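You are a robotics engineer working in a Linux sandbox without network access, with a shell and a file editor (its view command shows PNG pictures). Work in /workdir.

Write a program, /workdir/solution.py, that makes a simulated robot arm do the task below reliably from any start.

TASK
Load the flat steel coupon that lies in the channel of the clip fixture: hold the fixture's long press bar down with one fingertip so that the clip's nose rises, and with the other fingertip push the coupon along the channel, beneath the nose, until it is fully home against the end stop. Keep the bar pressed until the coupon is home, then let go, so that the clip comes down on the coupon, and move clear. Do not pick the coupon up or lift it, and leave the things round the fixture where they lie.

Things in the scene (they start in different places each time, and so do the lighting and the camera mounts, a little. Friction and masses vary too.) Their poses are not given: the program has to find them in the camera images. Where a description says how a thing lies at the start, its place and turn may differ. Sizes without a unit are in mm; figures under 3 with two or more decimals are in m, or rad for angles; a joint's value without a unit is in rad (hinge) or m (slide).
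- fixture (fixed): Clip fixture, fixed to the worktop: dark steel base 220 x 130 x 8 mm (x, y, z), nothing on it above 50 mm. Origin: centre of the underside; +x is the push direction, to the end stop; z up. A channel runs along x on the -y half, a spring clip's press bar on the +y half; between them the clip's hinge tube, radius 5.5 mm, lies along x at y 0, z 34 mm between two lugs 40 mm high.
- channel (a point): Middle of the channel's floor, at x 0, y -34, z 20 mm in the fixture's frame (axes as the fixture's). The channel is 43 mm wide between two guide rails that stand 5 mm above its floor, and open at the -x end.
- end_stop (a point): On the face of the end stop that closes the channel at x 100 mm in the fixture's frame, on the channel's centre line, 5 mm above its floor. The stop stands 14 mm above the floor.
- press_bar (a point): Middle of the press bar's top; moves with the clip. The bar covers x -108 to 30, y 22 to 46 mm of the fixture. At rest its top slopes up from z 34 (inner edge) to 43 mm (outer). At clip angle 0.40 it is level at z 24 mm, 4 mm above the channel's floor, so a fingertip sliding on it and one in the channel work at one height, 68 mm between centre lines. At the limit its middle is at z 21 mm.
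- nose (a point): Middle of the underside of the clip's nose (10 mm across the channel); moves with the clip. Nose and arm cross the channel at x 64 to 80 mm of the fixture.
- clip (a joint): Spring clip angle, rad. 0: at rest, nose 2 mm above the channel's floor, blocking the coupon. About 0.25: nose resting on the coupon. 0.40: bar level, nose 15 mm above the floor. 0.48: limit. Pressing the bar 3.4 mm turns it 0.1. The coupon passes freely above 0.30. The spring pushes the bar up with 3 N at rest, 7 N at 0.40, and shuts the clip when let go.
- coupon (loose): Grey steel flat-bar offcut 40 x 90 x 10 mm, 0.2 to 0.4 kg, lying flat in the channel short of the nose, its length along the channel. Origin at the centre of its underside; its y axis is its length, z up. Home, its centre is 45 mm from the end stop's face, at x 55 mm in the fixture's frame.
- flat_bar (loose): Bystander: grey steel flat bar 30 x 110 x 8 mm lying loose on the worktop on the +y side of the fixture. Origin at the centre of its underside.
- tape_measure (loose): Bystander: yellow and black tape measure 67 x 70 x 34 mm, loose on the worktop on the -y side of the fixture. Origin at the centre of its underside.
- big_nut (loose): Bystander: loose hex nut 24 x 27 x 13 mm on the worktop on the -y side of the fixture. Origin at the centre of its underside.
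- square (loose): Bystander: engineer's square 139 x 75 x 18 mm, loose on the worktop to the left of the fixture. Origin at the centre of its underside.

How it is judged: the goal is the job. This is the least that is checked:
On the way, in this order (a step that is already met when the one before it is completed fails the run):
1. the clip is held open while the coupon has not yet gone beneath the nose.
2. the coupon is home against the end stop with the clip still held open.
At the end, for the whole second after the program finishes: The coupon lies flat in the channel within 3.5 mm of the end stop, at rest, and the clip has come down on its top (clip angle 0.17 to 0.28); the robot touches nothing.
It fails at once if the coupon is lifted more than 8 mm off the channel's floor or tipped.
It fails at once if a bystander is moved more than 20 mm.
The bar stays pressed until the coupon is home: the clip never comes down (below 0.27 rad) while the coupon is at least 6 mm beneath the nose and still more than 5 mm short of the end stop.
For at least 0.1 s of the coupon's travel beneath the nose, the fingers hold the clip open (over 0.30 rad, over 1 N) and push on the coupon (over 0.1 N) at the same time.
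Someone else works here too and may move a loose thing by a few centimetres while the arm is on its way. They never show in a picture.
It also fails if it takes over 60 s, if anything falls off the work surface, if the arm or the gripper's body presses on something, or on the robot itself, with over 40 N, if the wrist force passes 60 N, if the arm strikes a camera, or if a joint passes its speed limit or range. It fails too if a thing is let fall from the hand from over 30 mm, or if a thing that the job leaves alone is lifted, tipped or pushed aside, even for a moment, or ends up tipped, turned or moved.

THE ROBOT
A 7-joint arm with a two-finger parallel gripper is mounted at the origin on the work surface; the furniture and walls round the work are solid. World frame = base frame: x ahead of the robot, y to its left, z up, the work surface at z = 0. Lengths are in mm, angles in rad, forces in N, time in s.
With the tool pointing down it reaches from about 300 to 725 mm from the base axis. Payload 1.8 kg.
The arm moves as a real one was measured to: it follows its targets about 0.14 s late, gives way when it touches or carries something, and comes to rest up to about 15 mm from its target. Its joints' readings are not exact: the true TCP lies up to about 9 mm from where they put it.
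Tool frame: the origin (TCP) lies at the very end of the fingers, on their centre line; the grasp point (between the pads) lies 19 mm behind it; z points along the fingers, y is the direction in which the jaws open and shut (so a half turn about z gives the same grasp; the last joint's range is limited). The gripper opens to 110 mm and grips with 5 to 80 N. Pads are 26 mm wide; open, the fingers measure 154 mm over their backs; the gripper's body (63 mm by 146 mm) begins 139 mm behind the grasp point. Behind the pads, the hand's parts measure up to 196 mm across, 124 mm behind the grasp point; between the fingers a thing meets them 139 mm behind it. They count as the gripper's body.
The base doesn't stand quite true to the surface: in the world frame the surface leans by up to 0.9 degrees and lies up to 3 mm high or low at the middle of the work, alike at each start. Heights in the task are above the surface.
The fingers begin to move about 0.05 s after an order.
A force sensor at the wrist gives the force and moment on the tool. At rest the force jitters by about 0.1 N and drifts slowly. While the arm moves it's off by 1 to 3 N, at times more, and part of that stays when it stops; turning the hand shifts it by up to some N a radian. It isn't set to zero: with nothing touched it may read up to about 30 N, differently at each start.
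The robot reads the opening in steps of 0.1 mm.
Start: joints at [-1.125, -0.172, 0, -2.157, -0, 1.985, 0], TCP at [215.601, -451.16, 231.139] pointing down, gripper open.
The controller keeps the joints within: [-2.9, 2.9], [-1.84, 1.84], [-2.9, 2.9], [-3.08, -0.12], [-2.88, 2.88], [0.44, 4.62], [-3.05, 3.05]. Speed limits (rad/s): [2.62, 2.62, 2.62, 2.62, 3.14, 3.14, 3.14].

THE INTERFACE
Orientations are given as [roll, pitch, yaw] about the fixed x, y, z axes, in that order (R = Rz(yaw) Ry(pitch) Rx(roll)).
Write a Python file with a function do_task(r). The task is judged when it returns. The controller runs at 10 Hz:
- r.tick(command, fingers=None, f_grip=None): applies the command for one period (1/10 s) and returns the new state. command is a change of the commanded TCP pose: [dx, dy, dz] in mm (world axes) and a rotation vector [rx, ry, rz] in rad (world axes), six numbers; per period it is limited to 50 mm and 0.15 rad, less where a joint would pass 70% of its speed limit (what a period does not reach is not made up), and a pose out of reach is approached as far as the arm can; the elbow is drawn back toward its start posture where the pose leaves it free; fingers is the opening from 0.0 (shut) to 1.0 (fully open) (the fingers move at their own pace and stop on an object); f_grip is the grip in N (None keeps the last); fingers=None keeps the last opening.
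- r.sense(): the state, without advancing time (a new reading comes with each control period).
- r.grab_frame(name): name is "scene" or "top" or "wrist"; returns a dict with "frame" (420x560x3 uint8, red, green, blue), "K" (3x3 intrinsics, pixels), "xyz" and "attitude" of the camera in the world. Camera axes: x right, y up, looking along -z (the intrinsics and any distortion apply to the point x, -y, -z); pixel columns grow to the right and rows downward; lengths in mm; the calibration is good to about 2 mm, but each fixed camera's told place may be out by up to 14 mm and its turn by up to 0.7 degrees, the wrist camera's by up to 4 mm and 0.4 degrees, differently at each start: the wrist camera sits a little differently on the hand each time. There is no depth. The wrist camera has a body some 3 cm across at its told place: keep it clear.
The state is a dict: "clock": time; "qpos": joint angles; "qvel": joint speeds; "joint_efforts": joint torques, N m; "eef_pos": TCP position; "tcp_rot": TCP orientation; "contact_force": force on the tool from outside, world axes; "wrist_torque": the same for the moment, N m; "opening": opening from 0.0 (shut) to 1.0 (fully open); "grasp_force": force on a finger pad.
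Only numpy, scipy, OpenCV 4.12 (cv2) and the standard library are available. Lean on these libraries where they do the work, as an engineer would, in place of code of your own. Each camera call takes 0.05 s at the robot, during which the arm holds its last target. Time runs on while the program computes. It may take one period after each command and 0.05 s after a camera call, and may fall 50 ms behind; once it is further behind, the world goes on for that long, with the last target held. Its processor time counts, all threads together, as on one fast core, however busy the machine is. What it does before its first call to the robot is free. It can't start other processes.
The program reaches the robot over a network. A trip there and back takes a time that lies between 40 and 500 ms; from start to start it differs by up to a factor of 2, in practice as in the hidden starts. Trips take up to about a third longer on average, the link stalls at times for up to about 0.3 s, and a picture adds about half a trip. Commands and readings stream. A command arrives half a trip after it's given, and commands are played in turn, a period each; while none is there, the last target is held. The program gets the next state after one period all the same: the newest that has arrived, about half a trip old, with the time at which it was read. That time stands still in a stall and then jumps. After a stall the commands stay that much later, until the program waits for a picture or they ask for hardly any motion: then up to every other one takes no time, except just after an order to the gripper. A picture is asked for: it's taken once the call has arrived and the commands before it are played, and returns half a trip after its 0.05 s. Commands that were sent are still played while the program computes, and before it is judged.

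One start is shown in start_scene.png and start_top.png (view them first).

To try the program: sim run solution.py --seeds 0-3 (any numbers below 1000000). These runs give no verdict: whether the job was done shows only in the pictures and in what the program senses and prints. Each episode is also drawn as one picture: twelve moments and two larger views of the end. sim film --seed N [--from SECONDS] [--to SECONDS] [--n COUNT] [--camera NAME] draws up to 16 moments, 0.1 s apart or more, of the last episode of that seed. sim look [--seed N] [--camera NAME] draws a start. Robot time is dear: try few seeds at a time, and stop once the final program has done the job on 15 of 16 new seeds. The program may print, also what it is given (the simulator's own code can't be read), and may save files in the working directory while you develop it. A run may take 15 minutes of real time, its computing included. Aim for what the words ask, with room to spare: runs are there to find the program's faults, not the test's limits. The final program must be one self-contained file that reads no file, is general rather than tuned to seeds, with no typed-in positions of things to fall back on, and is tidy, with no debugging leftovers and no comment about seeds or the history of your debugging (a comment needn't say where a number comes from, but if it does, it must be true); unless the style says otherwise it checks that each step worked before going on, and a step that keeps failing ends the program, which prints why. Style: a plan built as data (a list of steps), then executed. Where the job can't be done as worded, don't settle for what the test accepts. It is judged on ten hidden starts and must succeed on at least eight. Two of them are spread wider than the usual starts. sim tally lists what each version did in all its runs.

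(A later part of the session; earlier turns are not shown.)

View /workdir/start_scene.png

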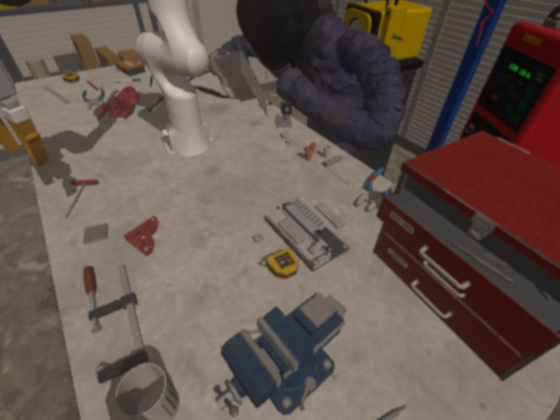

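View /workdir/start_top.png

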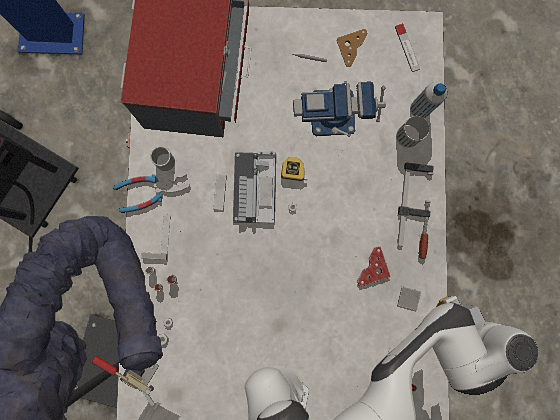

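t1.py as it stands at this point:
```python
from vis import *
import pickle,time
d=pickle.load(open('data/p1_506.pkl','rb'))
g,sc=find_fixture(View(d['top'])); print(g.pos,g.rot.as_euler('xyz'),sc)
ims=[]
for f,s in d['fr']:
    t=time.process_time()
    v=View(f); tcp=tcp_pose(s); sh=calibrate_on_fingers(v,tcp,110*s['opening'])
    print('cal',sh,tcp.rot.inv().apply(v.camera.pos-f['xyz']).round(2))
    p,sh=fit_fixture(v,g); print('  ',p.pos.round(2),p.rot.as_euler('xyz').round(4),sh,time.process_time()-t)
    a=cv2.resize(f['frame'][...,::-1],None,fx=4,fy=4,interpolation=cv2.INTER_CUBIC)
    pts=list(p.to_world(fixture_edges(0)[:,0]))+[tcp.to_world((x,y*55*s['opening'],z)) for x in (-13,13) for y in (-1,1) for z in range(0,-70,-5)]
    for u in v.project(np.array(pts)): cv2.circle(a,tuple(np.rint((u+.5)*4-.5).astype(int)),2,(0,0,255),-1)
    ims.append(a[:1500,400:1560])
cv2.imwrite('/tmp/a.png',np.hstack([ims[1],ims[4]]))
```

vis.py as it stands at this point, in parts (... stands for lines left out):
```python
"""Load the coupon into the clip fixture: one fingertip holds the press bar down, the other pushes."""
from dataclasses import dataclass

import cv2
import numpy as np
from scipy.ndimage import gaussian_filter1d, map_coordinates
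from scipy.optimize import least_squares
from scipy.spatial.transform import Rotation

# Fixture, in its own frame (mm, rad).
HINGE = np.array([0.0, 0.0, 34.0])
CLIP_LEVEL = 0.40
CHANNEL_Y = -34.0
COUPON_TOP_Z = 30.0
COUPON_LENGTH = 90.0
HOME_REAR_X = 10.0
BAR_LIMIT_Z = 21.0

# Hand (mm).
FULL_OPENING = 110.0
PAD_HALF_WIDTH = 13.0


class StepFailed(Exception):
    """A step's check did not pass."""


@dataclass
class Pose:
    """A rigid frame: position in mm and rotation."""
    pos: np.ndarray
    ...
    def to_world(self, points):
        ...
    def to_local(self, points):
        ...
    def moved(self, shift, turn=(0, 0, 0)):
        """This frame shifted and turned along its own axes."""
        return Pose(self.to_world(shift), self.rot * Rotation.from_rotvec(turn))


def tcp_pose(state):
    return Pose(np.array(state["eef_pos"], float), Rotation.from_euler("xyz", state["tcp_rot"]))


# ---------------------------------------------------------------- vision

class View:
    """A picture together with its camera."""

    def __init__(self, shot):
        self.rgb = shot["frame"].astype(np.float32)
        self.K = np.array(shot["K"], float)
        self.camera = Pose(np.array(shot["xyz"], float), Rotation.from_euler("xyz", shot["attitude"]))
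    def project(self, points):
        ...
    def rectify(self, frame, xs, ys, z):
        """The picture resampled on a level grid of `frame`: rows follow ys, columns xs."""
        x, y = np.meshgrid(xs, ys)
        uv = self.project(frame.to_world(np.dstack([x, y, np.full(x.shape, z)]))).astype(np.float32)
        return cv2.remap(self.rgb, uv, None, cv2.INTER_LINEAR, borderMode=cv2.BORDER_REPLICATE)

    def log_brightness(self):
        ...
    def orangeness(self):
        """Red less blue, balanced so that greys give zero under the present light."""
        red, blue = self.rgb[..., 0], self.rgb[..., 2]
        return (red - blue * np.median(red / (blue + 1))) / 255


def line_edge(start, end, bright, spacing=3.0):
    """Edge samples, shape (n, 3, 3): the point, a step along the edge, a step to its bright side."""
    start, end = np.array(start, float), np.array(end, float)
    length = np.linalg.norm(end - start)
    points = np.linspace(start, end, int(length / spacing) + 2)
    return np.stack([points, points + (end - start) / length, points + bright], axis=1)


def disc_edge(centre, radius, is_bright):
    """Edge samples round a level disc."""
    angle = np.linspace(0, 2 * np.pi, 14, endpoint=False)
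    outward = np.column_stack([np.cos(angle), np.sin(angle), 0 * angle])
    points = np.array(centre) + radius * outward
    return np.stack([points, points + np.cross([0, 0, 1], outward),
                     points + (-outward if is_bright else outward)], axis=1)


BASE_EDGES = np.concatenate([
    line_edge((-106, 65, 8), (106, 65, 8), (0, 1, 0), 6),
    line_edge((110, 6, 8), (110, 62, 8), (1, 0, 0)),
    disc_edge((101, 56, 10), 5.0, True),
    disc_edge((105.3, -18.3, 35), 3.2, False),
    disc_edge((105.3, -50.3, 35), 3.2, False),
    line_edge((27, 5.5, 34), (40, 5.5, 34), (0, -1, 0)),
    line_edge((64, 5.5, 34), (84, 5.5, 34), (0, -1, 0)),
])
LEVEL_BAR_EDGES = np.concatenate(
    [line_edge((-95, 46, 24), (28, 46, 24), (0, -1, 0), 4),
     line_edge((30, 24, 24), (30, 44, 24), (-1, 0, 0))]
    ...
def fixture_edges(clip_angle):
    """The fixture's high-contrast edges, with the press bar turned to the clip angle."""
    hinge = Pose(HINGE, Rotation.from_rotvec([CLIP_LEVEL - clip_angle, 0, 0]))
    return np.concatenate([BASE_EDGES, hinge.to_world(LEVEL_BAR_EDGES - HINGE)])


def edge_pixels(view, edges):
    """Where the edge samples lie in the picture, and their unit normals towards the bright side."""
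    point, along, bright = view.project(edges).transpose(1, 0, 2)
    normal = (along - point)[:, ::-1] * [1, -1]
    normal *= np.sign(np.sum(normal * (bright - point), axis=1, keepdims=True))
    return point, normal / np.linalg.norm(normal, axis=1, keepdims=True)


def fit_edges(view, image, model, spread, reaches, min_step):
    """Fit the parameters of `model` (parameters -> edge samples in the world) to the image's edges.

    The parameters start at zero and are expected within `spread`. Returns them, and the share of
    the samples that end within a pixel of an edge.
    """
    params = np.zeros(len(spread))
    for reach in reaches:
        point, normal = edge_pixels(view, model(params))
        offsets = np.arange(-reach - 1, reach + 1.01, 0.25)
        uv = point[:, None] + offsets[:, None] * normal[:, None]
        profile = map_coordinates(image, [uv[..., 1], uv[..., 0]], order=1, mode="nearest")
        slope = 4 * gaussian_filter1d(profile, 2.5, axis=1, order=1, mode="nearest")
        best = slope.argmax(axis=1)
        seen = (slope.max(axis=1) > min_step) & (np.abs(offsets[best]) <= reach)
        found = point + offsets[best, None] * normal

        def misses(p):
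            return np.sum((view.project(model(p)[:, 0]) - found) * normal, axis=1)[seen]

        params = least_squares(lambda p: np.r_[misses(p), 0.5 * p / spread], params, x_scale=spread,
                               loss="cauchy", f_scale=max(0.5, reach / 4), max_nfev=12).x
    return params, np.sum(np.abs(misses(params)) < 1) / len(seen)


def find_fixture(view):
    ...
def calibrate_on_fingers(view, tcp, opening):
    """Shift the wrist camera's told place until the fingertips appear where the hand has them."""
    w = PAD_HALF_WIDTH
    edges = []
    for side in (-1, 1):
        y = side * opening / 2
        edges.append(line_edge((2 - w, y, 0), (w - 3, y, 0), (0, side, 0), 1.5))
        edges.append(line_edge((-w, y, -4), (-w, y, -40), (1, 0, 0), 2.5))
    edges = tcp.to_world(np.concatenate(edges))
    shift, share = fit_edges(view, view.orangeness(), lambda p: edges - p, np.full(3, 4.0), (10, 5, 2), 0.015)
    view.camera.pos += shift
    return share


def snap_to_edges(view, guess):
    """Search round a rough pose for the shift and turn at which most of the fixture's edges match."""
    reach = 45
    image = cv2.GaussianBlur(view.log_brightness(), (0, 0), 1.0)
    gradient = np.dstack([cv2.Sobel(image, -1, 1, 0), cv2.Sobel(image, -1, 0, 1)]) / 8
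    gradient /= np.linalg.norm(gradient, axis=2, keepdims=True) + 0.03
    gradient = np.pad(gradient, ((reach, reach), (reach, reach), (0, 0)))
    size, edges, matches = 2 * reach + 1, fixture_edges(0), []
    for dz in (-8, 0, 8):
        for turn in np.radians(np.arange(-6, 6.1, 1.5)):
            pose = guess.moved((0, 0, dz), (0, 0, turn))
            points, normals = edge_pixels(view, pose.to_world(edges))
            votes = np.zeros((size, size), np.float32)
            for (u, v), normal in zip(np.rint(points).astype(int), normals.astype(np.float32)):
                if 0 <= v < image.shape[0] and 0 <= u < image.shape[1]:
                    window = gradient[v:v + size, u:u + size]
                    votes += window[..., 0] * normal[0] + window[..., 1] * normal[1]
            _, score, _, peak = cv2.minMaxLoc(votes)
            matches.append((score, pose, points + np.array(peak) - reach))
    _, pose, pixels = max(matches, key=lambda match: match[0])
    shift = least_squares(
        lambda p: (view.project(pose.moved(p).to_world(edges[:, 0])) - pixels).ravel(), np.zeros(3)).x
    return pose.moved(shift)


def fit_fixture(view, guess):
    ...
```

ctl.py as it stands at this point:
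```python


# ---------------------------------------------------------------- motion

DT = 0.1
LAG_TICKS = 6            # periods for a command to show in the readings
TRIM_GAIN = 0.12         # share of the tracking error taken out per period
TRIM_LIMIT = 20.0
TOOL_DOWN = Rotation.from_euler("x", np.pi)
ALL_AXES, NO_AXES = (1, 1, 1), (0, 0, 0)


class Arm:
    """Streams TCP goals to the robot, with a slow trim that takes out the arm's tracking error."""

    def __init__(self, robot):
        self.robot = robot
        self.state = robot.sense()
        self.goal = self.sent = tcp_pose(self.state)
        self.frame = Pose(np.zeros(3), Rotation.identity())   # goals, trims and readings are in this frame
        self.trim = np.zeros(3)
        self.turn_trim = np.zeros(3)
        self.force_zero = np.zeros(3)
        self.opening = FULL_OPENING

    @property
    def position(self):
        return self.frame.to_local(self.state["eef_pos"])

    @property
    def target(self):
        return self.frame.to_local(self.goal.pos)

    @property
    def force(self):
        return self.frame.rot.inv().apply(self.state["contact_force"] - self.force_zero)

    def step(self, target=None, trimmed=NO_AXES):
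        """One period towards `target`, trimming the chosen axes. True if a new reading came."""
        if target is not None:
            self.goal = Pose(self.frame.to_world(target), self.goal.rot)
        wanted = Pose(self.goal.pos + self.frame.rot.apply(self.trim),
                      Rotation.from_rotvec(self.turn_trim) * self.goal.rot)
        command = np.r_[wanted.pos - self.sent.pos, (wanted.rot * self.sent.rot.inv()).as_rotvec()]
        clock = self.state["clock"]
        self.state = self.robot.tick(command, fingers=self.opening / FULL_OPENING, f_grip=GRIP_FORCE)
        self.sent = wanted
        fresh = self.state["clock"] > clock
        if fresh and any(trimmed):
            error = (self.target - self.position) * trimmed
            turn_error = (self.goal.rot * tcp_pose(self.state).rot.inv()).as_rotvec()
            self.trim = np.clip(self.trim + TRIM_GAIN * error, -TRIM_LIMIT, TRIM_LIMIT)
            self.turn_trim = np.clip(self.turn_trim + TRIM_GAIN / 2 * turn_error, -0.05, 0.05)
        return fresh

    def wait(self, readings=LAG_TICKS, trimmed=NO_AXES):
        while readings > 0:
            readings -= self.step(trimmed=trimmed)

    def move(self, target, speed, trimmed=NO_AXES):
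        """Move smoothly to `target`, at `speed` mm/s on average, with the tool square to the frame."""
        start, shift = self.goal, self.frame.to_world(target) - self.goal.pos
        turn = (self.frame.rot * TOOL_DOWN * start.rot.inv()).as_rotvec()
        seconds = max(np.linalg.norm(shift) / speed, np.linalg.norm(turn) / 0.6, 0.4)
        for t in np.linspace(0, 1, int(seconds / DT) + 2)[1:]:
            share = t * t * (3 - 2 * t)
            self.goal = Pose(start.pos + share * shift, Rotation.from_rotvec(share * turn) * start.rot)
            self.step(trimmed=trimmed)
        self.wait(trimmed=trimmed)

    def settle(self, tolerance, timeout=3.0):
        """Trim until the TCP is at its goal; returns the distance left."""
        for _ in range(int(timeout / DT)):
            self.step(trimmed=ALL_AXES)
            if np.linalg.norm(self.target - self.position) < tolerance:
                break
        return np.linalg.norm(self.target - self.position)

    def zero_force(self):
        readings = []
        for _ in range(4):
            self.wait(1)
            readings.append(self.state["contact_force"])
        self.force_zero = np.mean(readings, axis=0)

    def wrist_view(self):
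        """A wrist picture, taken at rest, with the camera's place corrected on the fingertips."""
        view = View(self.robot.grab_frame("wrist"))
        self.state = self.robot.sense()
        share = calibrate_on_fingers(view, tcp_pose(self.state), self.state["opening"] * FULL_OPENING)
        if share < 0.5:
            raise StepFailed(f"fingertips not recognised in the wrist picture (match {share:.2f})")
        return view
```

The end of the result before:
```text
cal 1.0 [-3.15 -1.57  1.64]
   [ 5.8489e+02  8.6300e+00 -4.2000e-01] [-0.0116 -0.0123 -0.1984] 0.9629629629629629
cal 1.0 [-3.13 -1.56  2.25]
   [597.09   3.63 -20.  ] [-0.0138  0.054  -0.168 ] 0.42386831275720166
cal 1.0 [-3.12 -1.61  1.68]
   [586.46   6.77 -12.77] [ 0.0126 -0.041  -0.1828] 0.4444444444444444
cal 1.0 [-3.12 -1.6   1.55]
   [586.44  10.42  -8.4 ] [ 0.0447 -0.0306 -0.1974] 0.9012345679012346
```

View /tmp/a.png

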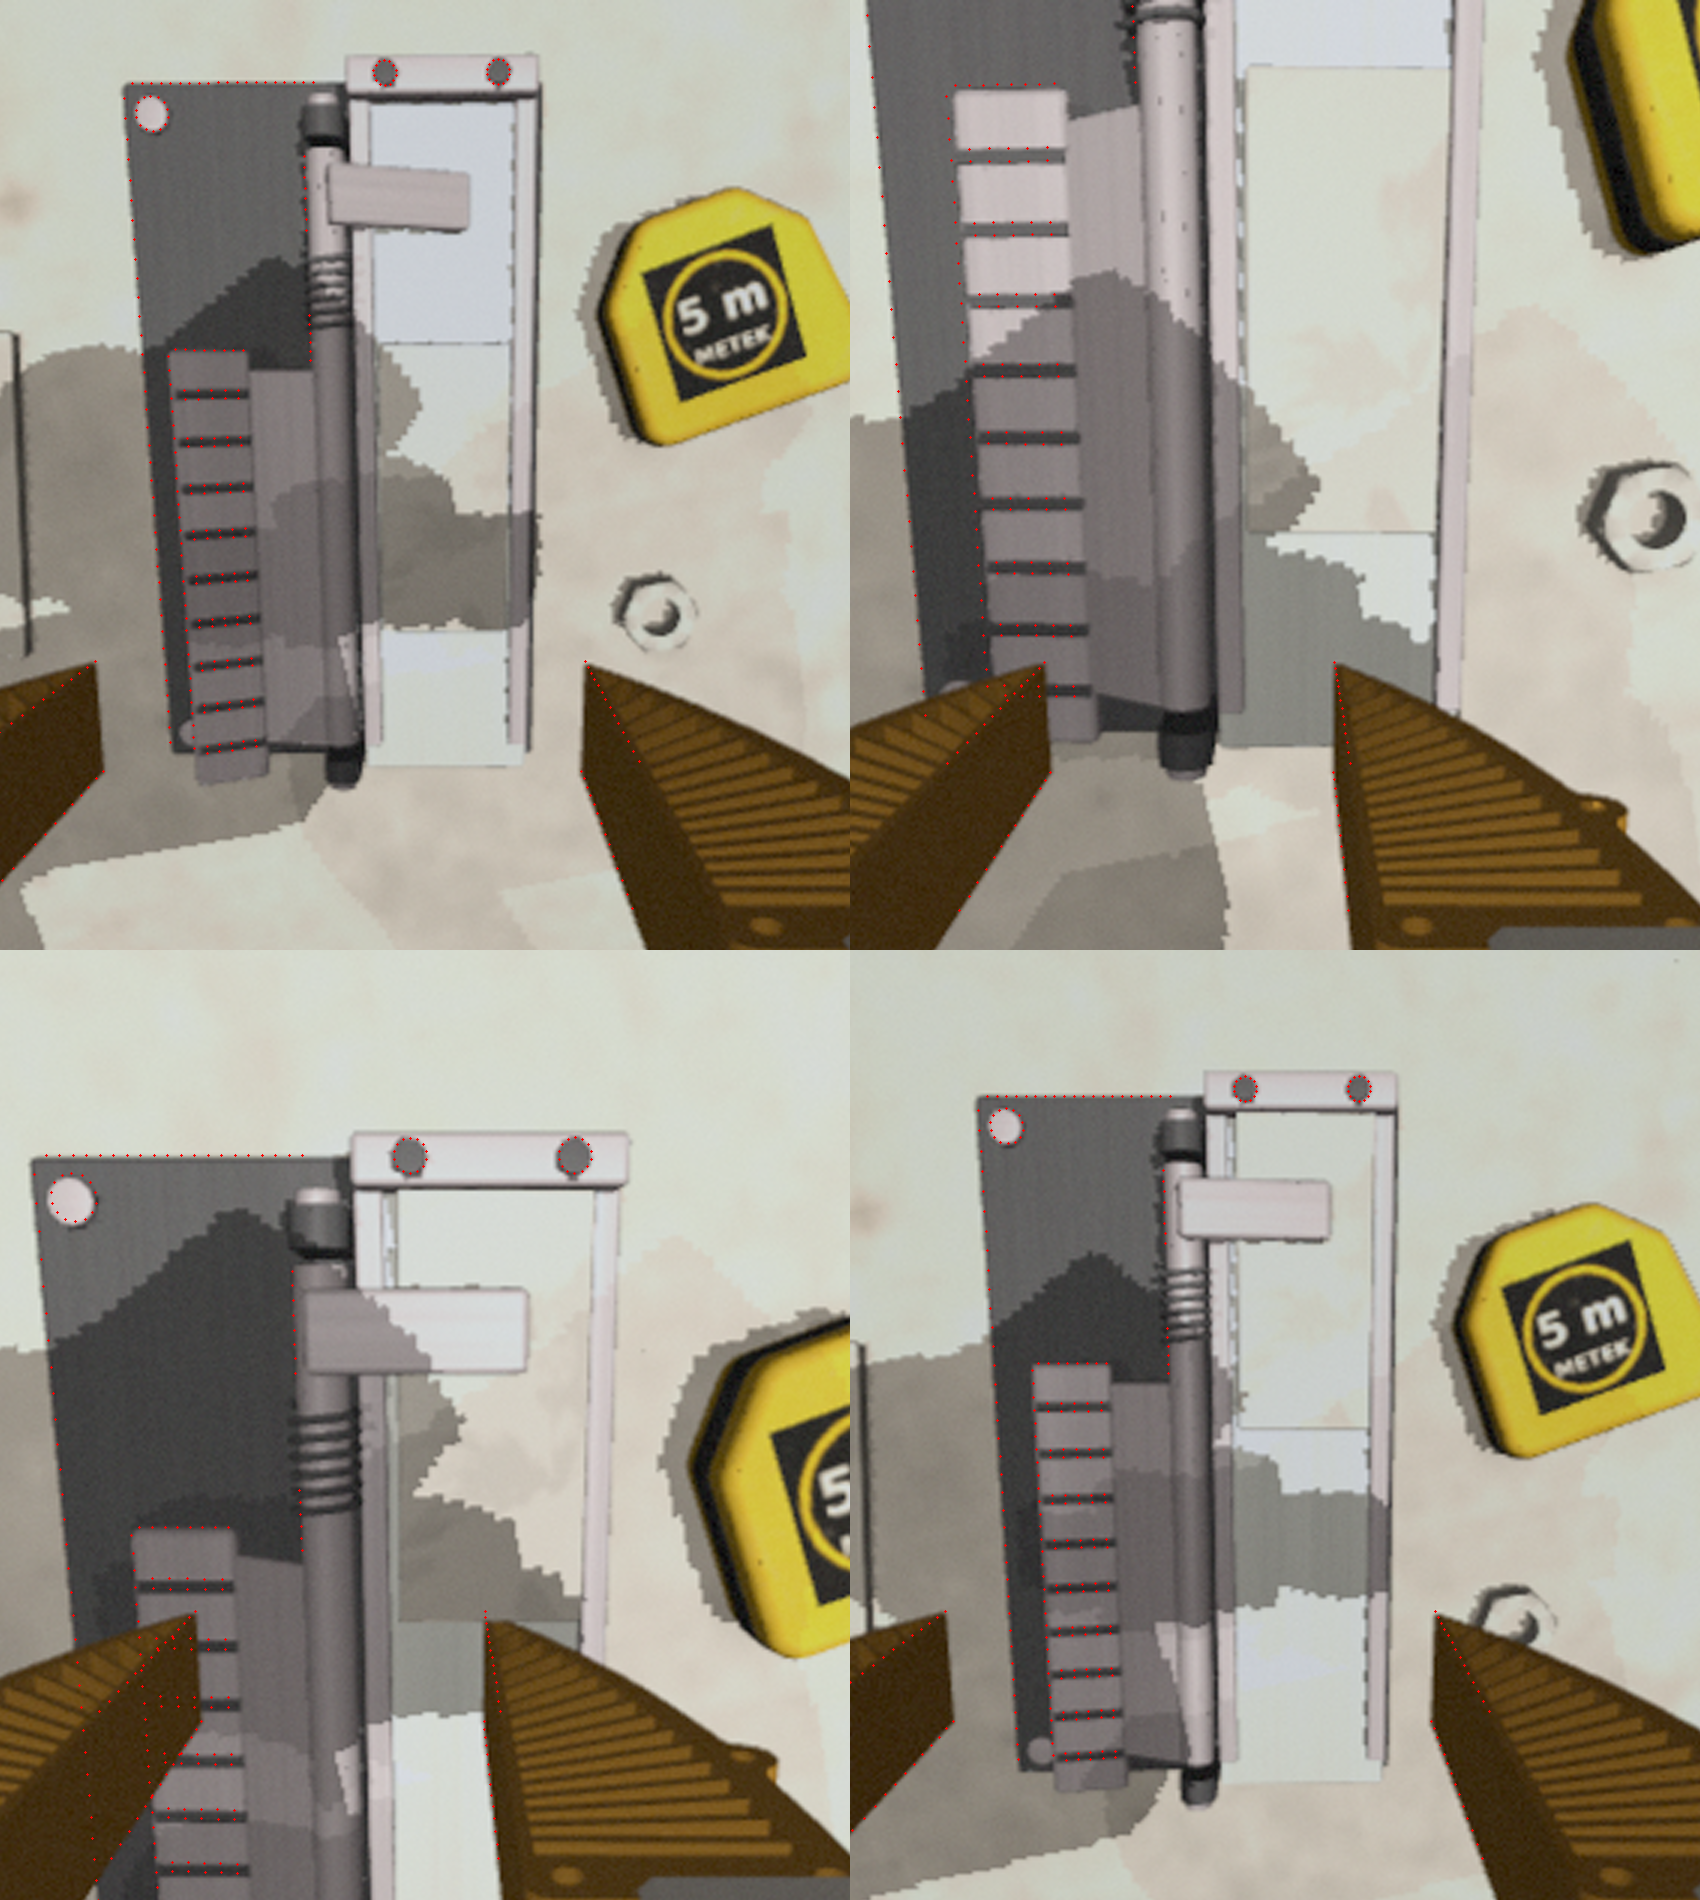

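```bash
cd /workdir; cat > t3.py <<'E'
from vis import *
import vis,pickle,sys
np.set_printoptions(precision=3,suppress=True,linewidth=150)
d5=pickle.load(open('data/r_352417.pkl','rb')); d1=pickle.load(open('data/p1_506.pkl','rb'))
runs=[(d5['fr'][0][1],[(f,s) for n,f,s in d5['fr'][1:]],[0,.47,.44,.25]),(d1['top'],d1['fr'],[0]*5)]
for top,fr,cl in runs:
  g,_=find_fixture(View(top)); P=None
  for (f,s),c in zip(fr,cl):
    v=View(f); tcp=tcp_pose(s); calibrate_on_fingers(v,tcp,110*s['opening'])
    if P is None: P,_=fit_fixture(v,g)
    p,sh=fit_edges(v,v.log_brightness(),lambda p:P.moved(p[:3],p[3:6]).to_world(fixture_edges(c+p[6])),np.array([10,10,10,.004,.004,.05,.1]),(4,3,2,1.5,1.5),.03)
    print(P.to_local(tcp.pos),p,c+p[6],sh)
    # residual per group
    Q=P.moved(p[:3],p[3:6]); E=Q.to_world(fixture_edges(c+p[6])); pt,n=edge_pixels(v,E)
    for im in (v.log_brightness(),v.rgb.mean(2)):
      off=np.arange(-2.5,2.51,.05); uv=pt[:,None]+off[:,None]*n[:,None]
      pr=map_coordinates(im,[uv[...,1],uv[...,0]],order=1,mode='nearest'); o=off[gaussian_filter1d(pr,12,axis=1,order=1,mode='nearest').argmax(1)]
      idx=np.cumsum([0,37,20,14,14,14,6,8,32,8]); print('     ',np.array([np.median(o[a:b]) for a,b in zip(idx,idx[1:])]), np.median(o[idx[-1]:].reshape(9,2,-1),axis=2).T.round(1).tolist())
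E
python t3.py
```

```text
[-52.516 -14.185 132.972] [ 0.048  0.04  -0.278  0.    -0.001 -0.    -0.014] -0.013687063583742769 0.9670781893004116
      [-0.05  -0.075  0.075  0.35   0.25   0.675  0.925 -0.15   0.35 ] [[0.1, 0.1, 0.1, 0.1, 0.0, 0.2, 0.1, 0.2, 0.1], [0.2, 0.2, 0.2, 0.2, 0.2, 0.2, 0.2, 0.3, 0.2]]
      [ 0.15   0.075  0.175  0.425  0.325  0.825  1.075 -0.05   0.45 ] [[0.2, 0.2, 0.2, 0.2, 0.2, 0.2, 0.1, 0.2, 0.1], [0.4, 0.3, 0.3, 0.5, 0.4, 0.3, 0.4, 0.4, 0.3]]
[-101.71    -1.242   23.921] [-0.13   0.163 -1.571  0.014  0.014  0.007  0.021] 0.490720761789508 0.6790123456790124
      [-0.    -0.075 -1.725  0.1   -0.3    0.525 -0.6    0.05   0.525] [[0.2, 0.4, 0.3, 0.3, 0.2, 0.4, 0.3, 0.2, 0.0], [0.2, 0.2, 0.3, 0.2, 0.3, 0.4, 0.6, 0.7, 0.9]]
      [ 0.15   0.15  -1.85   0.125 -0.7    0.85  -0.575  0.175  0.575] [[0.3, 0.4, 0.5, 0.4, 0.3, 0.5, 0.3, 0.2, 0.1], [0.2, 0.3, 0.4, 0.3, 0.5, 0.5, 0.7, 0.8, 1.0]]
[-1.696 -1.37  25.43 ] [-0.363  0.159 -0.295  0.016  0.002  0.005  0.013] 0.45278724388262487 0.8559670781893004
      [-0.05   0.1    0.05   0.625  0.4    0.2    0.225  0.025 -0.425] [[0.1, 0.2, 0.2, 0.4, 0.4, 0.4, 0.5, 0.9, 0.5], [0.4, 0.4, 0.4, 0.3, 0.3, 0.1, 0.1, 0.2, 0.1]]
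      [ 0.1    0.2    0.225  0.7    0.5    0.275  0.35   0.1   -0.225] [[0.2, 0.2, 0.3, 0.5, 0.4, 0.6, 0.6, 0.9, 0.7], [0.5, 0.6, 0.5, 0.4, 0.4, 0.2, 0.2, 0.3, 0.2]]
[-37.549  -8.601 121.595] [ 0.131  0.479 -0.778  0.016 -0.     0.003 -0.014] 0.23560851608214686 0.9835390946502057
      [-0.    -0.05   0.075  0.35   0.225  0.5    0.325 -0.05   0.35 ] [[0.1, 0.1, 0.1, 0.1, 0.1, 0.0, 0.2, 0.1, 0.2], [0.1, 0.3, 0.2, 0.2, 0.2, 0.2, 0.2, 0.1, 0.1]]
      [0.15  0.05  0.2   0.4   0.35  0.7   0.5   0.1   0.475] [[0.3, 0.3, 0.2, 0.2, 0.2, 0.2, 0.3, 0.1, 0.3], [0.3, 0.4, 0.3, 0.3, 0.3, 0.3, 0.4, 0.2, 0.2]]
[-49.494  24.943 199.549] [-0.105 -0.124  0.682  0.     0.001  0.001  0.039] 0.038867201972164624 0.9547325102880658
      [-0.    -0.025  0.1    0.15   0.2    1.075  1.125 -0.15   0.35 ] [[0.2, 0.2, 0.2, 0.2, 0.1, 0.1, 0.2, 0.1, 0.0], [0.1, 0.1, 0.3, 0.3, 0.2, 0.1, 0.3, 0.2, 0.2]]
      [0.15  0.05  0.175 0.25  0.25  1.25  1.325 0.05  0.425] [[0.3, 0.2, 0.2, 0.2, 0.1, 0.1, 0.2, 0.1, 0.1], [0.1, 0.3, 0.3, 0.3, 0.3, 0.2, 0.3, 0.4, 0.3]]
[-76.522  24.975 126.52 ] [ 0.014 -0.075 -0.42   0.002 -0.001 -0.001 -0.004] -0.004123561329638067 0.8724279835390947
      [-0.    -0.025  0.125 -0.625 -0.525  1.25   1.2   -0.1    0.325] [[0.4, 0.3, 0.3, 0.3, 0.2, 0.0, -0.0, 0.1, 0.1], [0.1, 0.2, 0.2, 0.1, 0.3, 0.3, 0.2, 0.2, 0.4]]
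      [ 0.1    0.05   0.225 -0.5   -0.025  1.425  1.375  0.025  0.35 ] [[0.5, 0.4, 0.3, 0.3, 0.3, 0.1, 0.1, 0.1, 0.1], [0.2, 0.3, 0.3, 0.3, 0.3, 0.4, 0.3, 0.3, 0.4]]
[-76.451  24.681 127.042] [-0.02  -0.035 -0.757  0.004  0.    -0.001 -0.002] -0.002287274166107816 0.9094650205761317
      [ 0.05  -0.025  0.125  0.125  0.225  1.15   1.45  -0.1    0.425] [[0.4, 0.3, 0.3, 0.2, 0.1, 0.0, 0.1, 0.1, 0.1], [0.1, 0.1, 0.2, 0.4, 0.3, 0.3, 0.3, 0.3, 0.4]]
      [ 0.15   0.1    0.225  0.175  0.275  1.3    1.575 -0.     0.45 ] [[0.4, 0.3, 0.3, 0.2, 0.2, 0.1, 0.3, 0.1, 0.2], [0.2, 0.3, 0.3, 0.4, 0.3, 0.4, 0.4, 0.3, 0.4]]
[-97.967  25.295  73.608] [ 0.549 -1.191  3.452 -0.002 -0.02  -0.006  0.055] 0.05498791583397343 0.7366255144032922
      [-0.05   0.1   -0.2    0.275  0.4    0.625 -0.175 -0.125  1.075] [[0.7, 0.5, 0.2, 0.3, -0.1, 0.1, 0.2, 0.3, 0.6], [0.1, 0.4, 0.3, 0.5, 0.5, 0.4, 0.4, 0.4, 0.1]]
      [ 0.05  -0.125  0.45   0.325  0.425  0.825 -0.025 -0.     1.1  ] [[0.8, 0.5, 0.3, 0.3, -0.1, 0.1, 0.2, 0.3, 0.7], [0.2, 0.4, 0.4, 0.5, 0.6, 0.5, 0.5, 0.5, 0.2]]
[-26.744  26.226  72.074] [-0.18  -0.153  0.463 -0.    -0.     0.001 -0.   ] -0.0004732156436960111 0.934156378600823
      [-0.     0.025  0.175  0.625  0.675  1.15   1.375 -0.25  -0.   ] [[0.3, 0.1, 0.2, 0.2, 0.3, 0.2, 0.3, 0.2, 0.4], [0.3, 0.3, 0.2, 0.2, 0.3, 0.3, 0.3, 0.4, 0.4]]
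      [ 0.15   0.125  0.225  0.675  0.7    1.275  1.5   -0.175  0.05 ] [[0.4, 0.2, 0.2, 0.3, 0.3, 0.3, 0.4, 0.3, 0.5], [0.4, 0.5, 0.2, 0.3, 0.4, 0.4, 0.4, 0.5, 0.5]]
```

```bash
cd /workdir; cat > solution.py <<'E'
"""Load the coupon into the clip fixture: one fingertip holds the press bar down, the other pushes.

The top camera finds the fixture roughly and the wrist camera exactly. The hand then comes down at the
channel's open end, one fingertip on the bar and one behind the coupon, and slides along the fixture
with a steady downward force until the coupon meets the end stop. Units are mm, rad, N and s.
"""
from dataclasses import dataclass
from typing import Callable

import cv2
import numpy as np
from scipy.ndimage import gaussian_filter1d, map_coordinates, maximum_filter1d
from scipy.optimize import least_squares
from scipy.spatial.transform import Rotation

# Fixture and coupon, in the fixture's frame.
HINGE = np.array([0.0, 0.0, 34.0])
CLIP_LEVEL = 0.40                 # clip angle at which the bar is level
CLIP_ON_COUPON = (0.17, 0.28)
BAR_LIMIT_Z = 21.0
CHANNEL_Y = -34.0
NOSE_X = 64.0
COUPON_TOP_Z = 30.0
COUPON_LENGTH = 90.0
HOME_REAR_X = 10.0                # the coupon's rear end when it is home

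# Hand.
FULL_OPENING = 110.0
WORK_OPENING = 65.0               # puts the thin fingertips on the bar's and the channel's centre lines
GRIP_FORCE = 60.0
PAD_HALF_WIDTH = 13.0
VISIBLE_TIP_Z = -3.0              # where the fingertips' outline lies along the tool axis

# TCP places in the fixture's frame, and forces.
SURVEY_POINT = np.array([-45.0, -12.0, 135.0])
TRAVEL_Z = 220.0
HOVER_Z = 56.0
LINE_Y = 1.0
ENTRY_X_RANGE = (-113.0, -100.0)  # at the channel's open end, with the other fingertip still over the bar
HOME_X = HOME_REAR_X - PAD_HALF_WIDTH
HOLD_FORCE = 10.5                 # a little more than the spring gives at the bar's limit
MAX_FORCE = 28.0


class StepFailed(Exception):
    """A step's check did not pass."""


def require(condition, why):
    if not condition:
        raise StepFailed(why)


@dataclass
class Pose:
    """A rigid frame in the world."""
    pos: np.ndarray
    rot: Rotation

    def to_world(self, points):
        return np.asarray(points, float) @ self.rot.as_matrix().T + self.pos

    def to_local(self, points):
        return (np.asarray(points, float) - self.pos) @ self.rot.as_matrix()

    def moved(self, shift, turn=(0, 0, 0)):
        """This frame shifted and turned along its own axes."""
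        return Pose(self.to_world(shift), self.rot * Rotation.from_rotvec(turn))


def tcp_pose(state):
    return Pose(np.array(state["eef_pos"], float), Rotation.from_euler("xyz", state["tcp_rot"]))


# ---------------------------------------------------------------- vision

class View:
    """A picture together with its camera."""

    def __init__(self, shot):
        self.rgb = shot["frame"].astype(np.float32)
        self.K = np.array(shot["K"], float)
        self.camera = Pose(np.array(shot["xyz"], float), Rotation.from_euler("xyz", shot["attitude"]))

    def project(self, points):
        ray = (self.camera.to_local(points) * [1, -1, -1]) @ self.K.T
        return ray[..., :2] / ray[..., 2:]

    def rectify(self, frame, xs, ys, z):
        """The picture resampled on a level grid of `frame`: rows follow ys, columns xs."""
        x, y = np.meshgrid(xs, ys)
        uv = self.project(frame.to_world(np.dstack([x, y, np.full(x.shape, z)]))).astype(np.float32)
        return cv2.remap(self.rgb, uv, None, cv2.INTER_LINEAR, borderMode=cv2.BORDER_REPLICATE)

    def log_brightness(self):
        return np.log(self.rgb.mean(axis=2) + 10)

    def orangeness(self):
        """Red less blue, balanced so that greys give zero under the present light."""
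        red, blue = self.rgb[..., 0], self.rgb[..., 2]
        return (red - blue * np.median(red / (blue + 1))) / 255


def line_edge(start, end, bright, spacing=3.0):
    """Edge samples, shape (n, 3, 3): the point, a step along the edge, a step to its bright side."""
    start, end = np.array(start, float), np.array(end, float)
    length = np.linalg.norm(end - start)
    points = np.linspace(start, end, int(length / spacing) + 2)
    return np.stack([points, points + (end - start) / length, points + bright], axis=1)


def disc_edge(centre, radius, is_bright):
    """Edge samples round a level disc."""
    angle = np.linspace(0, 2 * np.pi, 14, endpoint=False)
    outward = np.column_stack([np.cos(angle), np.sin(angle), np.zeros_like(angle)])
    points = np.array(centre) + radius * outward
    return np.stack([points, points + np.cross([0, 0, 1], outward),
                     points + (-outward if is_bright else outward)], axis=1)


BASE_EDGES = np.concatenate([
    line_edge((-106, 65, 8), (106, 65, 8), (0, 1, 0), 6),    # the dark base's outline
    line_edge((110, 6, 8), (110, 62, 8), (1, 0, 0)),
    disc_edge((101, 56, 10), 4.9, True),                     # the screw in its corner
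    disc_edge((105.3, -18.3, 35), 3.5, False),               # the screws in the end stop
    disc_edge((105.3, -50.3, 35), 3.5, False),
])
LEVEL_BAR_EDGES = np.concatenate(
    [line_edge((-95, 46, 24), (28, 46, 24), (0, -1, 0), 4),  # the bar's outline, then its stripes
     line_edge((29.7, 24, 24), (29.7, 44, 24), (-1, 0, 0))]
    + [line_edge((x + side * 1.35, 26, 24), (x + side * 1.35, 42, 24), (side, 0, 0), 5)
       for x in np.linspace(-96, 17, 9) for side in (-1, 1)])


def fixture_edges(clip_angle):
    """The fixture's high-contrast edges, with the press bar turned to the clip angle."""
    hinge = Pose(HINGE, Rotation.from_rotvec([CLIP_LEVEL - clip_angle, 0, 0]))
    return np.concatenate([BASE_EDGES, hinge.to_world(LEVEL_BAR_EDGES - HINGE)])


def edge_pixels(view, edges):
    """Where the edge samples lie in the picture, and their unit normals towards the bright side."""
    point, along, bright = view.project(edges).transpose(1, 0, 2)
    normal = (along - point)[:, ::-1] * [1, -1]
    normal *= np.sign(np.sum(normal * (bright - point), axis=1, keepdims=True))
    return point, normal / np.linalg.norm(normal, axis=1, keepdims=True)


def fit_edges(view, image, model, spread, reaches, min_slope):
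    """Fit the parameters of `model` (parameters -> edge samples in the world) to the image's edges.

    The parameters start at zero and are expected within `spread`; each round looks for edges within
    its reach in pixels. Returns the parameters and the share of samples within a pixel of an edge.
    """
    params, spread = np.zeros(len(spread)), np.array(spread, float)
    for reach in reaches:
        point, normal = edge_pixels(view, model(params))
        offsets = np.arange(-reach - 1, reach + 1.01, 0.25)
        uv = point[:, None] + offsets[:, None] * normal[:, None]
        profile = map_coordinates(image, [uv[..., 1], uv[..., 0]], order=1, mode="nearest")
        slope = 4 * gaussian_filter1d(profile, 2.5, axis=1, order=1, mode="nearest")
        best = slope.argmax(axis=1)
        seen = (slope.max(axis=1) > min_slope) & (np.abs(offsets[best]) <= reach)
        found = point + offsets[best, None] * normal

        def misses(p):
            return np.sum((view.project(model(p)[:, 0]) - found) * normal, axis=1)[seen]

        params = least_squares(lambda p: np.r_[misses(p), 0.5 * p / spread], params, x_scale=spread,
                               loss="cauchy", f_scale=max(0.5, reach / 4), max_nfev=12).x
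    return params, np.sum(np.abs(misses(params)) < 1) / len(seen)


def find_fixture(view):
    """Rough pose of the fixture anywhere within reach, from its light and dark areas, and the match."""
    cell = 4.0
    xs, ys = np.arange(-128, 129, cell), np.arange(-84, 85, cell)
    x, y = np.meshgrid(xs, ys)
    template = np.ones(x.shape, np.float32)
    for x0, x1, y0, y1, shade in [(-110, 110, -65, 65, 0.35),    # base
                                  (-110, 110, -61, -7, 0.95),    # channel
                                  (-98, 30, -7, 22, 0.8),        # hinge and web
                                  (-108, 30, 22, 46, 0.7)]:      # press bar
        template[(x >= x0) & (x <= x1) & (y >= y0) & (y <= y1)] = shade
    template = cv2.GaussianBlur(template, (0, 0), 0.8)

    grid = np.arange(-460, 461, cell)
    workspace = Pose(np.array([510.0, 0.0, 0.0]), Rotation.identity())    # the middle of the arm's reach
    plan_view = cv2.GaussianBlur(view.rectify(workspace, grid, grid, 15).max(axis=2), (0, 0), 0.8)
    middle = (len(grid) - 1) / 2
    matches = []
    for degrees in range(-180, 180, 3):
        turned = cv2.warpAffine(plan_view, cv2.getRotationMatrix2D((middle, middle), degrees, 1),
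                                plan_view.shape, borderMode=cv2.BORDER_REPLICATE)
        _, score, _, (col, row) = cv2.minMaxLoc(cv2.matchTemplate(turned, template, cv2.TM_CCOEFF_NORMED))
        matches.append((score, degrees, grid[col] - xs[0], grid[row] - ys[0]))
    score, degrees, dx, dy = max(matches)
    return workspace.moved((0, 0, 0), (0, 0, np.radians(degrees))).moved((dx, dy, 0)), score


def calibrate_on_fingers(view, tcp, opening):
    """Shift the wrist camera's told place until the fingertips appear where the hand has them."""
    w = PAD_HALF_WIDTH
    edges = []
    for side in (-1, 1):
        y = side * opening / 2
        edges.append(line_edge((2 - w, y, VISIBLE_TIP_Z), (w - 3, y, VISIBLE_TIP_Z), (0, side, 0), 1.5))
        edges.append(line_edge((-w, y, -7), (-w, y, -43), (1, 0, 0), 2.5))
    edges = tcp.to_world(np.concatenate(edges))
    shift, match = fit_edges(view, view.orangeness(), lambda p: edges - p, (4, 4, 4), (11, 5, 2), 0.015)
    view.camera.pos += shift
    return match


def snap_to_edges(view, guess):
    """Search round a rough pose for the shift and turn at which most of the fixture's edges match."""
    reach = 50
    image = cv2.GaussianBlur(view.log_brightness(), (0, 0), 1.0)
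    gradient = np.dstack([cv2.Sobel(image, -1, 1, 0), cv2.Sobel(image, -1, 0, 1)]) / 8
    gradient /= np.linalg.norm(gradient, axis=2, keepdims=True) + 0.03
    gradient = np.pad(gradient, ((reach, reach), (reach, reach), (0, 0)))
    size, edges, matches = 2 * reach + 1, fixture_edges(0), []
    for dz in (-8, 0, 8):
        for turn in np.radians(np.arange(-6, 6.1, 1.5)):
            pose = guess.moved((0, 0, dz), (0, 0, turn))
            points, normals = edge_pixels(view, pose.to_world(edges))
            votes = np.zeros((size, size), np.float32)
            for (u, v), normal in zip(np.rint(points).astype(int), normals.astype(np.float32)):
                if 0 <= v < image.shape[0] and 0 <= u < image.shape[1]:
                    window = gradient[v:v + size, u:u + size]
                    votes += window[..., 0] * normal[0] + window[..., 1] * normal[1]
            _, score, _, peak = cv2.minMaxLoc(votes)
            matches.append((score, pose, points + np.array(peak) - reach))
    _, pose, pixels = max(matches, key=lambda match: match[0])
    shift = least_squares(
        lambda p: (view.project(pose.moved(p).to_world(edges[:, 0])) - pixels).ravel(), np.zeros(3)).x
    return pose.moved(shift)


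def fit_fixture(view, start, clip_angle, clip_spread):
    """Refine the fixture's pose and clip angle in a wrist picture; also returns the match."""
    def model(p):
        return start.moved(p[:3], p[3:6]).to_world(fixture_edges(clip_angle + p[6]))

    p, match = fit_edges(view, view.log_brightness(), model, (10, 10, 10, 0.008, 0.008, 0.05, clip_spread),
                         (4, 3, 2, 1.5), 0.03)
    return start.moved(p[:3], p[3:6]), clip_angle + p[6], match


def find_coupon_rear(view, fixture):
    """x of the coupon's rear end. Its ends are thin dark lines, and it is warmer in colour than the floor."""
    cell = 0.5
    xs = np.arange(-108, NOSE_X, cell)
    strip = np.log(view.rectify(fixture, xs, CHANNEL_Y + np.arange(-16, 17.0), COUPON_TOP_Z) + 10)
    brightness = strip.mean(axis=2).astype(np.float32)
    # Medians across the channel keep the coupon's straight ends and drop the outlines of shadows.
    line = np.median(cv2.morphologyEx(brightness, cv2.MORPH_BLACKHAT, np.ones((1, 7))), axis=0)
    warming = np.median(gaussian_filter1d(strip[..., 0] - strip[..., 2], 3, axis=1, order=1), axis=0) * 8
    rear, front = line + warming, maximum_filter1d(line - warming, 5)
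    length = int(COUPON_LENGTH / cell)
    score = rear.copy()
    score[:-length] += front[length:]
    return xs[np.argmax(np.where(xs < HOME_REAR_X + 10, score, -np.inf))]


# ---------------------------------------------------------------- motion

DT = 0.1
LAG_READINGS = 6                  # about how long a command takes to show in the readings
TOOL_DOWN = Rotation.from_euler("x", np.pi)
X, Y, Z = np.eye(3)
ALL_AXES, NO_AXES = np.ones(3), np.zeros(3)


class Arm:
    """Streams TCP targets given in a work frame, with the tool square to that frame.

    The arm is soft and its joints stick, so chosen axes get a slow PI trim on the measured position.
    """
    P_GAIN, I_GAIN, DEAD_BAND, MAX_TRIM = 0.5, 0.14, 0.4, 20.0

    def __init__(self, robot):
        self.robot = robot
        self.state = robot.sense()
        self.goal = self.sent = tcp_pose(self.state)
        self.frame = Pose(np.zeros(3), Rotation.identity())
        self.opening = FULL_OPENING
        self.error, self.trim, self.turn_trim, self.force_zero = np.zeros((4, 3))

    @property
    def position(self):
        return self.frame.to_local(self.state["eef_pos"])

    @property
    def target(self):
        return self.frame.to_local(self.goal.pos)

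    @property
    def force(self):
        return self.frame.rot.inv().apply(self.state["contact_force"] - self.force_zero)

    def step(self, shift=NO_AXES, trimmed=NO_AXES):
        """Shift the target and run one period. Returns whether a new reading came."""
        self.goal = Pose(self.frame.to_world(self.target + shift), self.goal.rot)
        wanted = Pose(self.goal.pos + self.frame.rot.apply(self.trim + self.P_GAIN * self.error),
                      Rotation.from_rotvec(self.turn_trim) * self.goal.rot)
        command = np.r_[wanted.pos - self.sent.pos, (wanted.rot * self.sent.rot.inv()).as_rotvec()]
        clock = self.state["clock"]
        self.state = self.robot.tick(command, fingers=self.opening / FULL_OPENING, f_grip=GRIP_FORCE)
        self.sent = wanted
        fresh = self.state["clock"] > clock
        if fresh:
            error = (self.target - self.position) * trimmed
            error -= np.clip(error, -self.DEAD_BAND, self.DEAD_BAND)
            self.error = (self.error + error) / 2
            self.trim = np.clip(self.trim + self.I_GAIN * error, -self.MAX_TRIM, self.MAX_TRIM)
            if trimmed.any():
                turn_error = (self.goal.rot * tcp_pose(self.state).rot.inv()).as_rotvec()
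                self.turn_trim = np.clip(self.turn_trim + 0.06 * turn_error, -0.05, 0.05)
        return fresh

    def advance(self, shift=NO_AXES, trimmed=NO_AXES):
        """Shift the target, then hold it through any stall of the link until a new reading comes."""
        fresh = self.step(shift, trimmed)
        while not fresh:
            fresh = self.step(NO_AXES, trimmed)

    def wait(self, readings=LAG_READINGS, trimmed=NO_AXES):
        for _ in range(readings):
            self.advance(NO_AXES, trimmed)

    def move(self, target, speed):
        """Move smoothly to `target` at `speed` on average, and let the readings catch up."""
        start, shift = self.goal, self.frame.to_world(target) - self.goal.pos
        turn = (self.frame.rot * TOOL_DOWN * start.rot.inv()).as_rotvec()
        seconds = max(np.linalg.norm(shift) / speed, np.linalg.norm(turn) / 0.6, 0.4)
        for t in np.linspace(0, 1, int(seconds / DT) + 2)[1:]:
            share = t * t * (3 - 2 * t)
            self.goal = Pose(start.pos + share * shift, Rotation.from_rotvec(share * turn) * start.rot)
            self.step()
        self.wait()

    def settle(self, tolerance):
        """Trim until the TCP stays within `tolerance` of its target, for at most 4 s; returns the miss."""
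        misses = []
        while len(misses) < 3 or (max(misses[-3:]) > tolerance and len(misses) < 4 / DT):
            self.advance(NO_AXES, ALL_AXES)
            misses.append(np.linalg.norm(self.target - self.position))
        return misses[-1]

    def zero_force(self):
        readings = []
        for _ in range(4):
            self.advance()
            readings.append(self.state["contact_force"])
        self.force_zero = np.mean(readings, axis=0)

    def wrist_view(self):
        """A wrist picture, taken at rest, with the camera's place corrected on the fingertips."""
        view = View(self.robot.grab_frame("wrist"))
        self.state = self.robot.sense()
        match = calibrate_on_fingers(view, tcp_pose(self.state), self.state["opening"] * FULL_OPENING)
        require(match > 0.5, f"fingertips not recognised in the wrist picture (match {match:.2f})")
        return view


# ---------------------------------------------------------------- the job

class Job:
    """The steps of the job. Each checks its own result, and returns a line saying what it found."""

    def __init__(self, robot):
        self.arm = Arm(robot)
        self.entry_x = None
        self.pressed_z = None

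    def locate_fixture(self):
        fixture, match = find_fixture(View(self.arm.robot.grab_frame("top")))
        require(match > 0.72, f"no fixture in the top picture (match {match:.2f})")
        self.arm.frame = fixture
        return f"near {fixture.pos[:2].round()}, match {match:.2f}"

    def travel(self):
        above = np.r_[SURVEY_POINT[:2], TRAVEL_Z]
        self.arm.move(above, 200)
        miss = np.linalg.norm(self.arm.position - above)
        require(miss < 30, f"stopped {miss:.0f} mm from the place above the fixture")
        return "above the fixture"

    def survey(self):
        arm = self.arm
        arm.move(SURVEY_POINT, 90)
        view = arm.wrist_view()
        fixture, _, match = fit_fixture(view, snap_to_edges(view, arm.frame), 0.0, 0.001)
        require(match > 0.7, f"fixture not recognised in the wrist picture (match {match:.2f})")
        arm.frame = fixture
        rear = find_coupon_rear(view, fixture)
        self.entry_x = np.clip(rear - PAD_HALF_WIDTH - 12, *ENTRY_X_RANGE)
        return (f"fixture at {fixture.pos.round(1)}, turned {fixture.rot.as_euler('xyz')[2]:.3f}, "
                f"match {match:.2f}; coupon's rear end at x {rear:.1f}")

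    def line_up(self):
        arm = self.arm
        arm.opening = WORK_OPENING
        arm.move((self.entry_x, LINE_Y, HOVER_Z), 70)
        miss = arm.settle(1.2)
        require(miss < 3, f"the hand stays {miss:.1f} mm from its place over the channel's open end")
        opening = arm.state["opening"] * FULL_OPENING
        require(abs(opening - WORK_OPENING) < 2, f"the fingers stand {opening:.1f} mm apart")
        arm.zero_force()
        return f"within {miss:.1f} mm"

    def slide(self, dx, trimmed=Y):
        """Shift the target by dx along the channel while keeping the hold force on the bar."""
        arm = self.arm
        require(np.linalg.norm(arm.force) < MAX_FORCE, f"too much force: {arm.force.round(1)} N")
        arm.advance(dx * X + np.clip(0.15 * (arm.force[2] - HOLD_FORCE), -1.0, 0.4) * Z, trimmed)

    def press_bar(self):
        """Come down until the bar is at its limit: the force is up and the hand sinks no further."""
        arm = self.arm
        while arm.force[2] < HOLD_FORCE - 1:
            require(arm.target[2] > BAR_LIMIT_Z - 40 and arm.position[2] > BAR_LIMIT_Z - 6, "no bar was felt")
            arm.advance(-(1.8 if arm.force[2] < 5 else 1.0) * Z, X + Y)
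        for _ in range(LAG_READINGS + 2):
            self.slide(0, X + Y)
        self.pressed_z = arm.position[2]
        require(abs(self.pressed_z - BAR_LIMIT_Z) < 5,
                f"the fingertips stopped at z {self.pressed_z:.1f}, not at the bar's limit")
        return f"fingertips at z {self.pressed_z:.1f} with {arm.force[2]:.1f} N"

    def enter_further_back(self):
        self.arm.move(np.r_[self.arm.target[:2], HOVER_Z], 40)
        self.entry_x = ENTRY_X_RANGE[0]
        self.line_up()

    def push_home(self):
        """Slide on until the hand stands at the home place although its target keeps advancing."""
        arm = self.arm
        track, window = [], 12
        while len(track) <= window or track[-1] < HOME_X - 4 or track[-1] - track[-window] > 0.6:
            x, y, z = arm.position
            require(arm.target[0] - x < 70, f"the coupon sticks {HOME_X - x:.1f} mm short of the end stop")
            require(x < HOME_X + 7, "no coupon was felt between the fingertip and the end stop")
            require(z < self.pressed_z + 6, f"the bar came up to z {z:.1f}")
            require(abs(y - LINE_Y) < 11, f"the hand strayed to y {y:.1f}")
            self.slide(1.6 if x < HOME_X - 12 else 1.1)
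            track.append(arm.position[0])
        return f"stopped at x {track[-1]:.1f} (home {HOME_X:.1f}) with {-arm.force[0]:.1f} N"

    def back_off(self):
        """Take the fingertip off the coupon's end, bar still down, so that rising cannot lift the coupon."""
        arm = self.arm
        home_x = arm.position[0]
        while arm.position[0] > home_x - 3:
            lead = arm.target[0] - arm.position[0]
            require(lead > -60, "the hand does not come away from the coupon")
            self.slide(-4.0 if lead > 0 else -1.6)
        return f"{home_x - arm.position[0]:.1f} mm clear"

    def release(self):
        arm = self.arm
        arm.move(np.r_[arm.target[:2], HOVER_Z + 10], 28)
        require(arm.position[2] > HOVER_Z - 5, f"the fingertips rose only to z {arm.position[2]:.1f}")
        arm.opening = FULL_OPENING
        arm.move(SURVEY_POINT, 80)
        return "clear of the fixture"

    def inspect(self):
        view = self.arm.wrist_view()
        fixture, clip, match = fit_fixture(view, self.arm.frame, 0.2, 0.2)
        require(match > 0.7, f"fixture not recognised in the wrist picture (match {match:.2f})")
        require(CLIP_ON_COUPON[0] < clip < CLIP_ON_COUPON[1], f"the clip stands at {clip:.2f} rad")
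        gap = HOME_REAR_X - find_coupon_rear(view, fixture)
        require(abs(gap) < 3.5, f"the coupon is seen {gap:.1f} mm short of the end stop")
        return f"clip at {clip:.2f} rad, coupon {gap:.1f} mm from the end stop"

    def shift_viewpoint(self):
        self.arm.move(self.arm.target + (12, -8, 15), 60)

    def withdraw(self):
        """Leave the fixture after a failure: slacken any push, then rise."""
        arm = self.arm
        x, y, z = arm.position
        if z < HOVER_Z + 5:
            arm.move((x - 12, arm.target[1], arm.target[2]), 40)
            arm.move((x - 12, arm.target[1], SURVEY_POINT[2]), 40)


@dataclass(frozen=True)
class Step:
    name: str
    action: Callable
    tries: int = 1
    before_retry: Callable = None


PLAN = [
    Step("locate the fixture", Job.locate_fixture, tries=3),
    Step("travel to the fixture", Job.travel, tries=2),
    Step("survey it closely", Job.survey, tries=3, before_retry=Job.locate_again),
    Step("line up over the bar and the channel", Job.line_up, tries=2),
    Step("press the bar", Job.press_bar, tries=2, before_retry=Job.enter_further_back),
    Step("push the coupon home", Job.push_home),
    Step("back off the coupon", Job.back_off),
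    Step("let the clip down and move clear", Job.release, tries=2),
    Step("inspect", Job.inspect, tries=2, before_retry=Job.shift_viewpoint),
]


def run_step(job, step):
    """Run a step until its check passes or its tries are used up; returns whether it worked."""
    for attempt in range(step.tries):
        try:
            if attempt and step.before_retry:
                step.before_retry(job)
            print(f"{step.name}: {step.action(job)}")
            return True
        except StepFailed as failure:
            print(f"{step.name}: try {attempt + 1} of {step.tries} failed: {failure}")
    return False


def do_task(r):
    job = Job(r)
    for step in PLAN:
        if not run_step(job, step):
            print(f"Stopping: could not {step.name}.")
            job.withdraw()
            return
    print("The coupon is loaded.")
E
python - <<'E'
s=open('/workdir/solution.py').read()
s=s.replace("before_retry=Job.locate_again","before_retry=Job.shift_viewpoint")
s=s.replace('''        arm.move(SURVEY_POINT, 90)
        view''','''        view''')
s=s.replace('''        above = np.r_[SURVEY_POINT[:2], TRAVEL_Z]
        self.arm.move(above, 200)
        miss = np.linalg.norm(self.arm.position - above)
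''','''        self.arm.move(np.r_[SURVEY_POINT[:2], TRAVEL_Z], 200)
        self.arm.move(SURVEY_POINT, 90)
        miss = np.linalg.norm(self.arm.position - SURVEY_POINT)
''').replace('Job.travel, tries=2','Job.travel').replace('"survey it closely"','"survey the fixture"').replace('Step("inspect"','Step("confirm the result"')
open('/workdir/solution.py','w').write(s)
E
cat > t4.py <<'E'
from solution import *
import pickle
d5=pickle.load(open('data/r_352417.pkl','rb')); d1=pickle.load(open('data/p1_506.pkl','rb'))
for top,fr in [(d5['fr'][0][1],[(f,s) for n,f,s in d5['fr'][1::3]]),(d1['top'],d1['fr'][:3])]:
  g,_=find_fixture(View(top))
  for i,(f,s) in enumerate(fr):
    v=View(f); tcp=tcp_pose(s); m=calibrate_on_fingers(v,tcp,110*s['opening'])
    if i==0: P,c,sh=fit_fixture(v,snap_to_edges(v,g),0,.001); Q=P
    else: Q,c,sh=fit_fixture(v,P,.2,.2)
    print(m,tcp.rot.inv().apply(v.camera.pos-f['xyz']).round(2),Q.pos.round(1),Q.rot.as_euler('xyz').round(3),c,sh,find_coupon_rear(v,Q))
E
python t4.py
```

```text
1.0 [-3.14 -1.58 -1.32] [584.9   8.6   2.6] [-0.013 -0.012 -0.198] -3.747482886488643e-05 0.9912663755458515 -58.0
1.0 [-3.12 -1.6  -1.41] [585.    9.    2.3] [-0.003 -0.012 -0.196] 0.24804323554171476 0.9912663755458515 10.5
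1.0 [2.01 2.22 0.32] [523.1  30.1   2.8] [-0.02  -0.015  0.404] 1.4173647560161919e-05 0.9868995633187773 -51.5
1.0 [2.02 2.24 0.33] [523.3  30.1   2.2] [-0.02  -0.017  0.405] -0.03348459517444338 0.9344978165938864 -52.0
1.0 [1.99 2.21 0.61] [523.2  30.    2.3] [-0.017 -0.015  0.404] -0.01613182651845055 0.9650655021834061 -27.5
```

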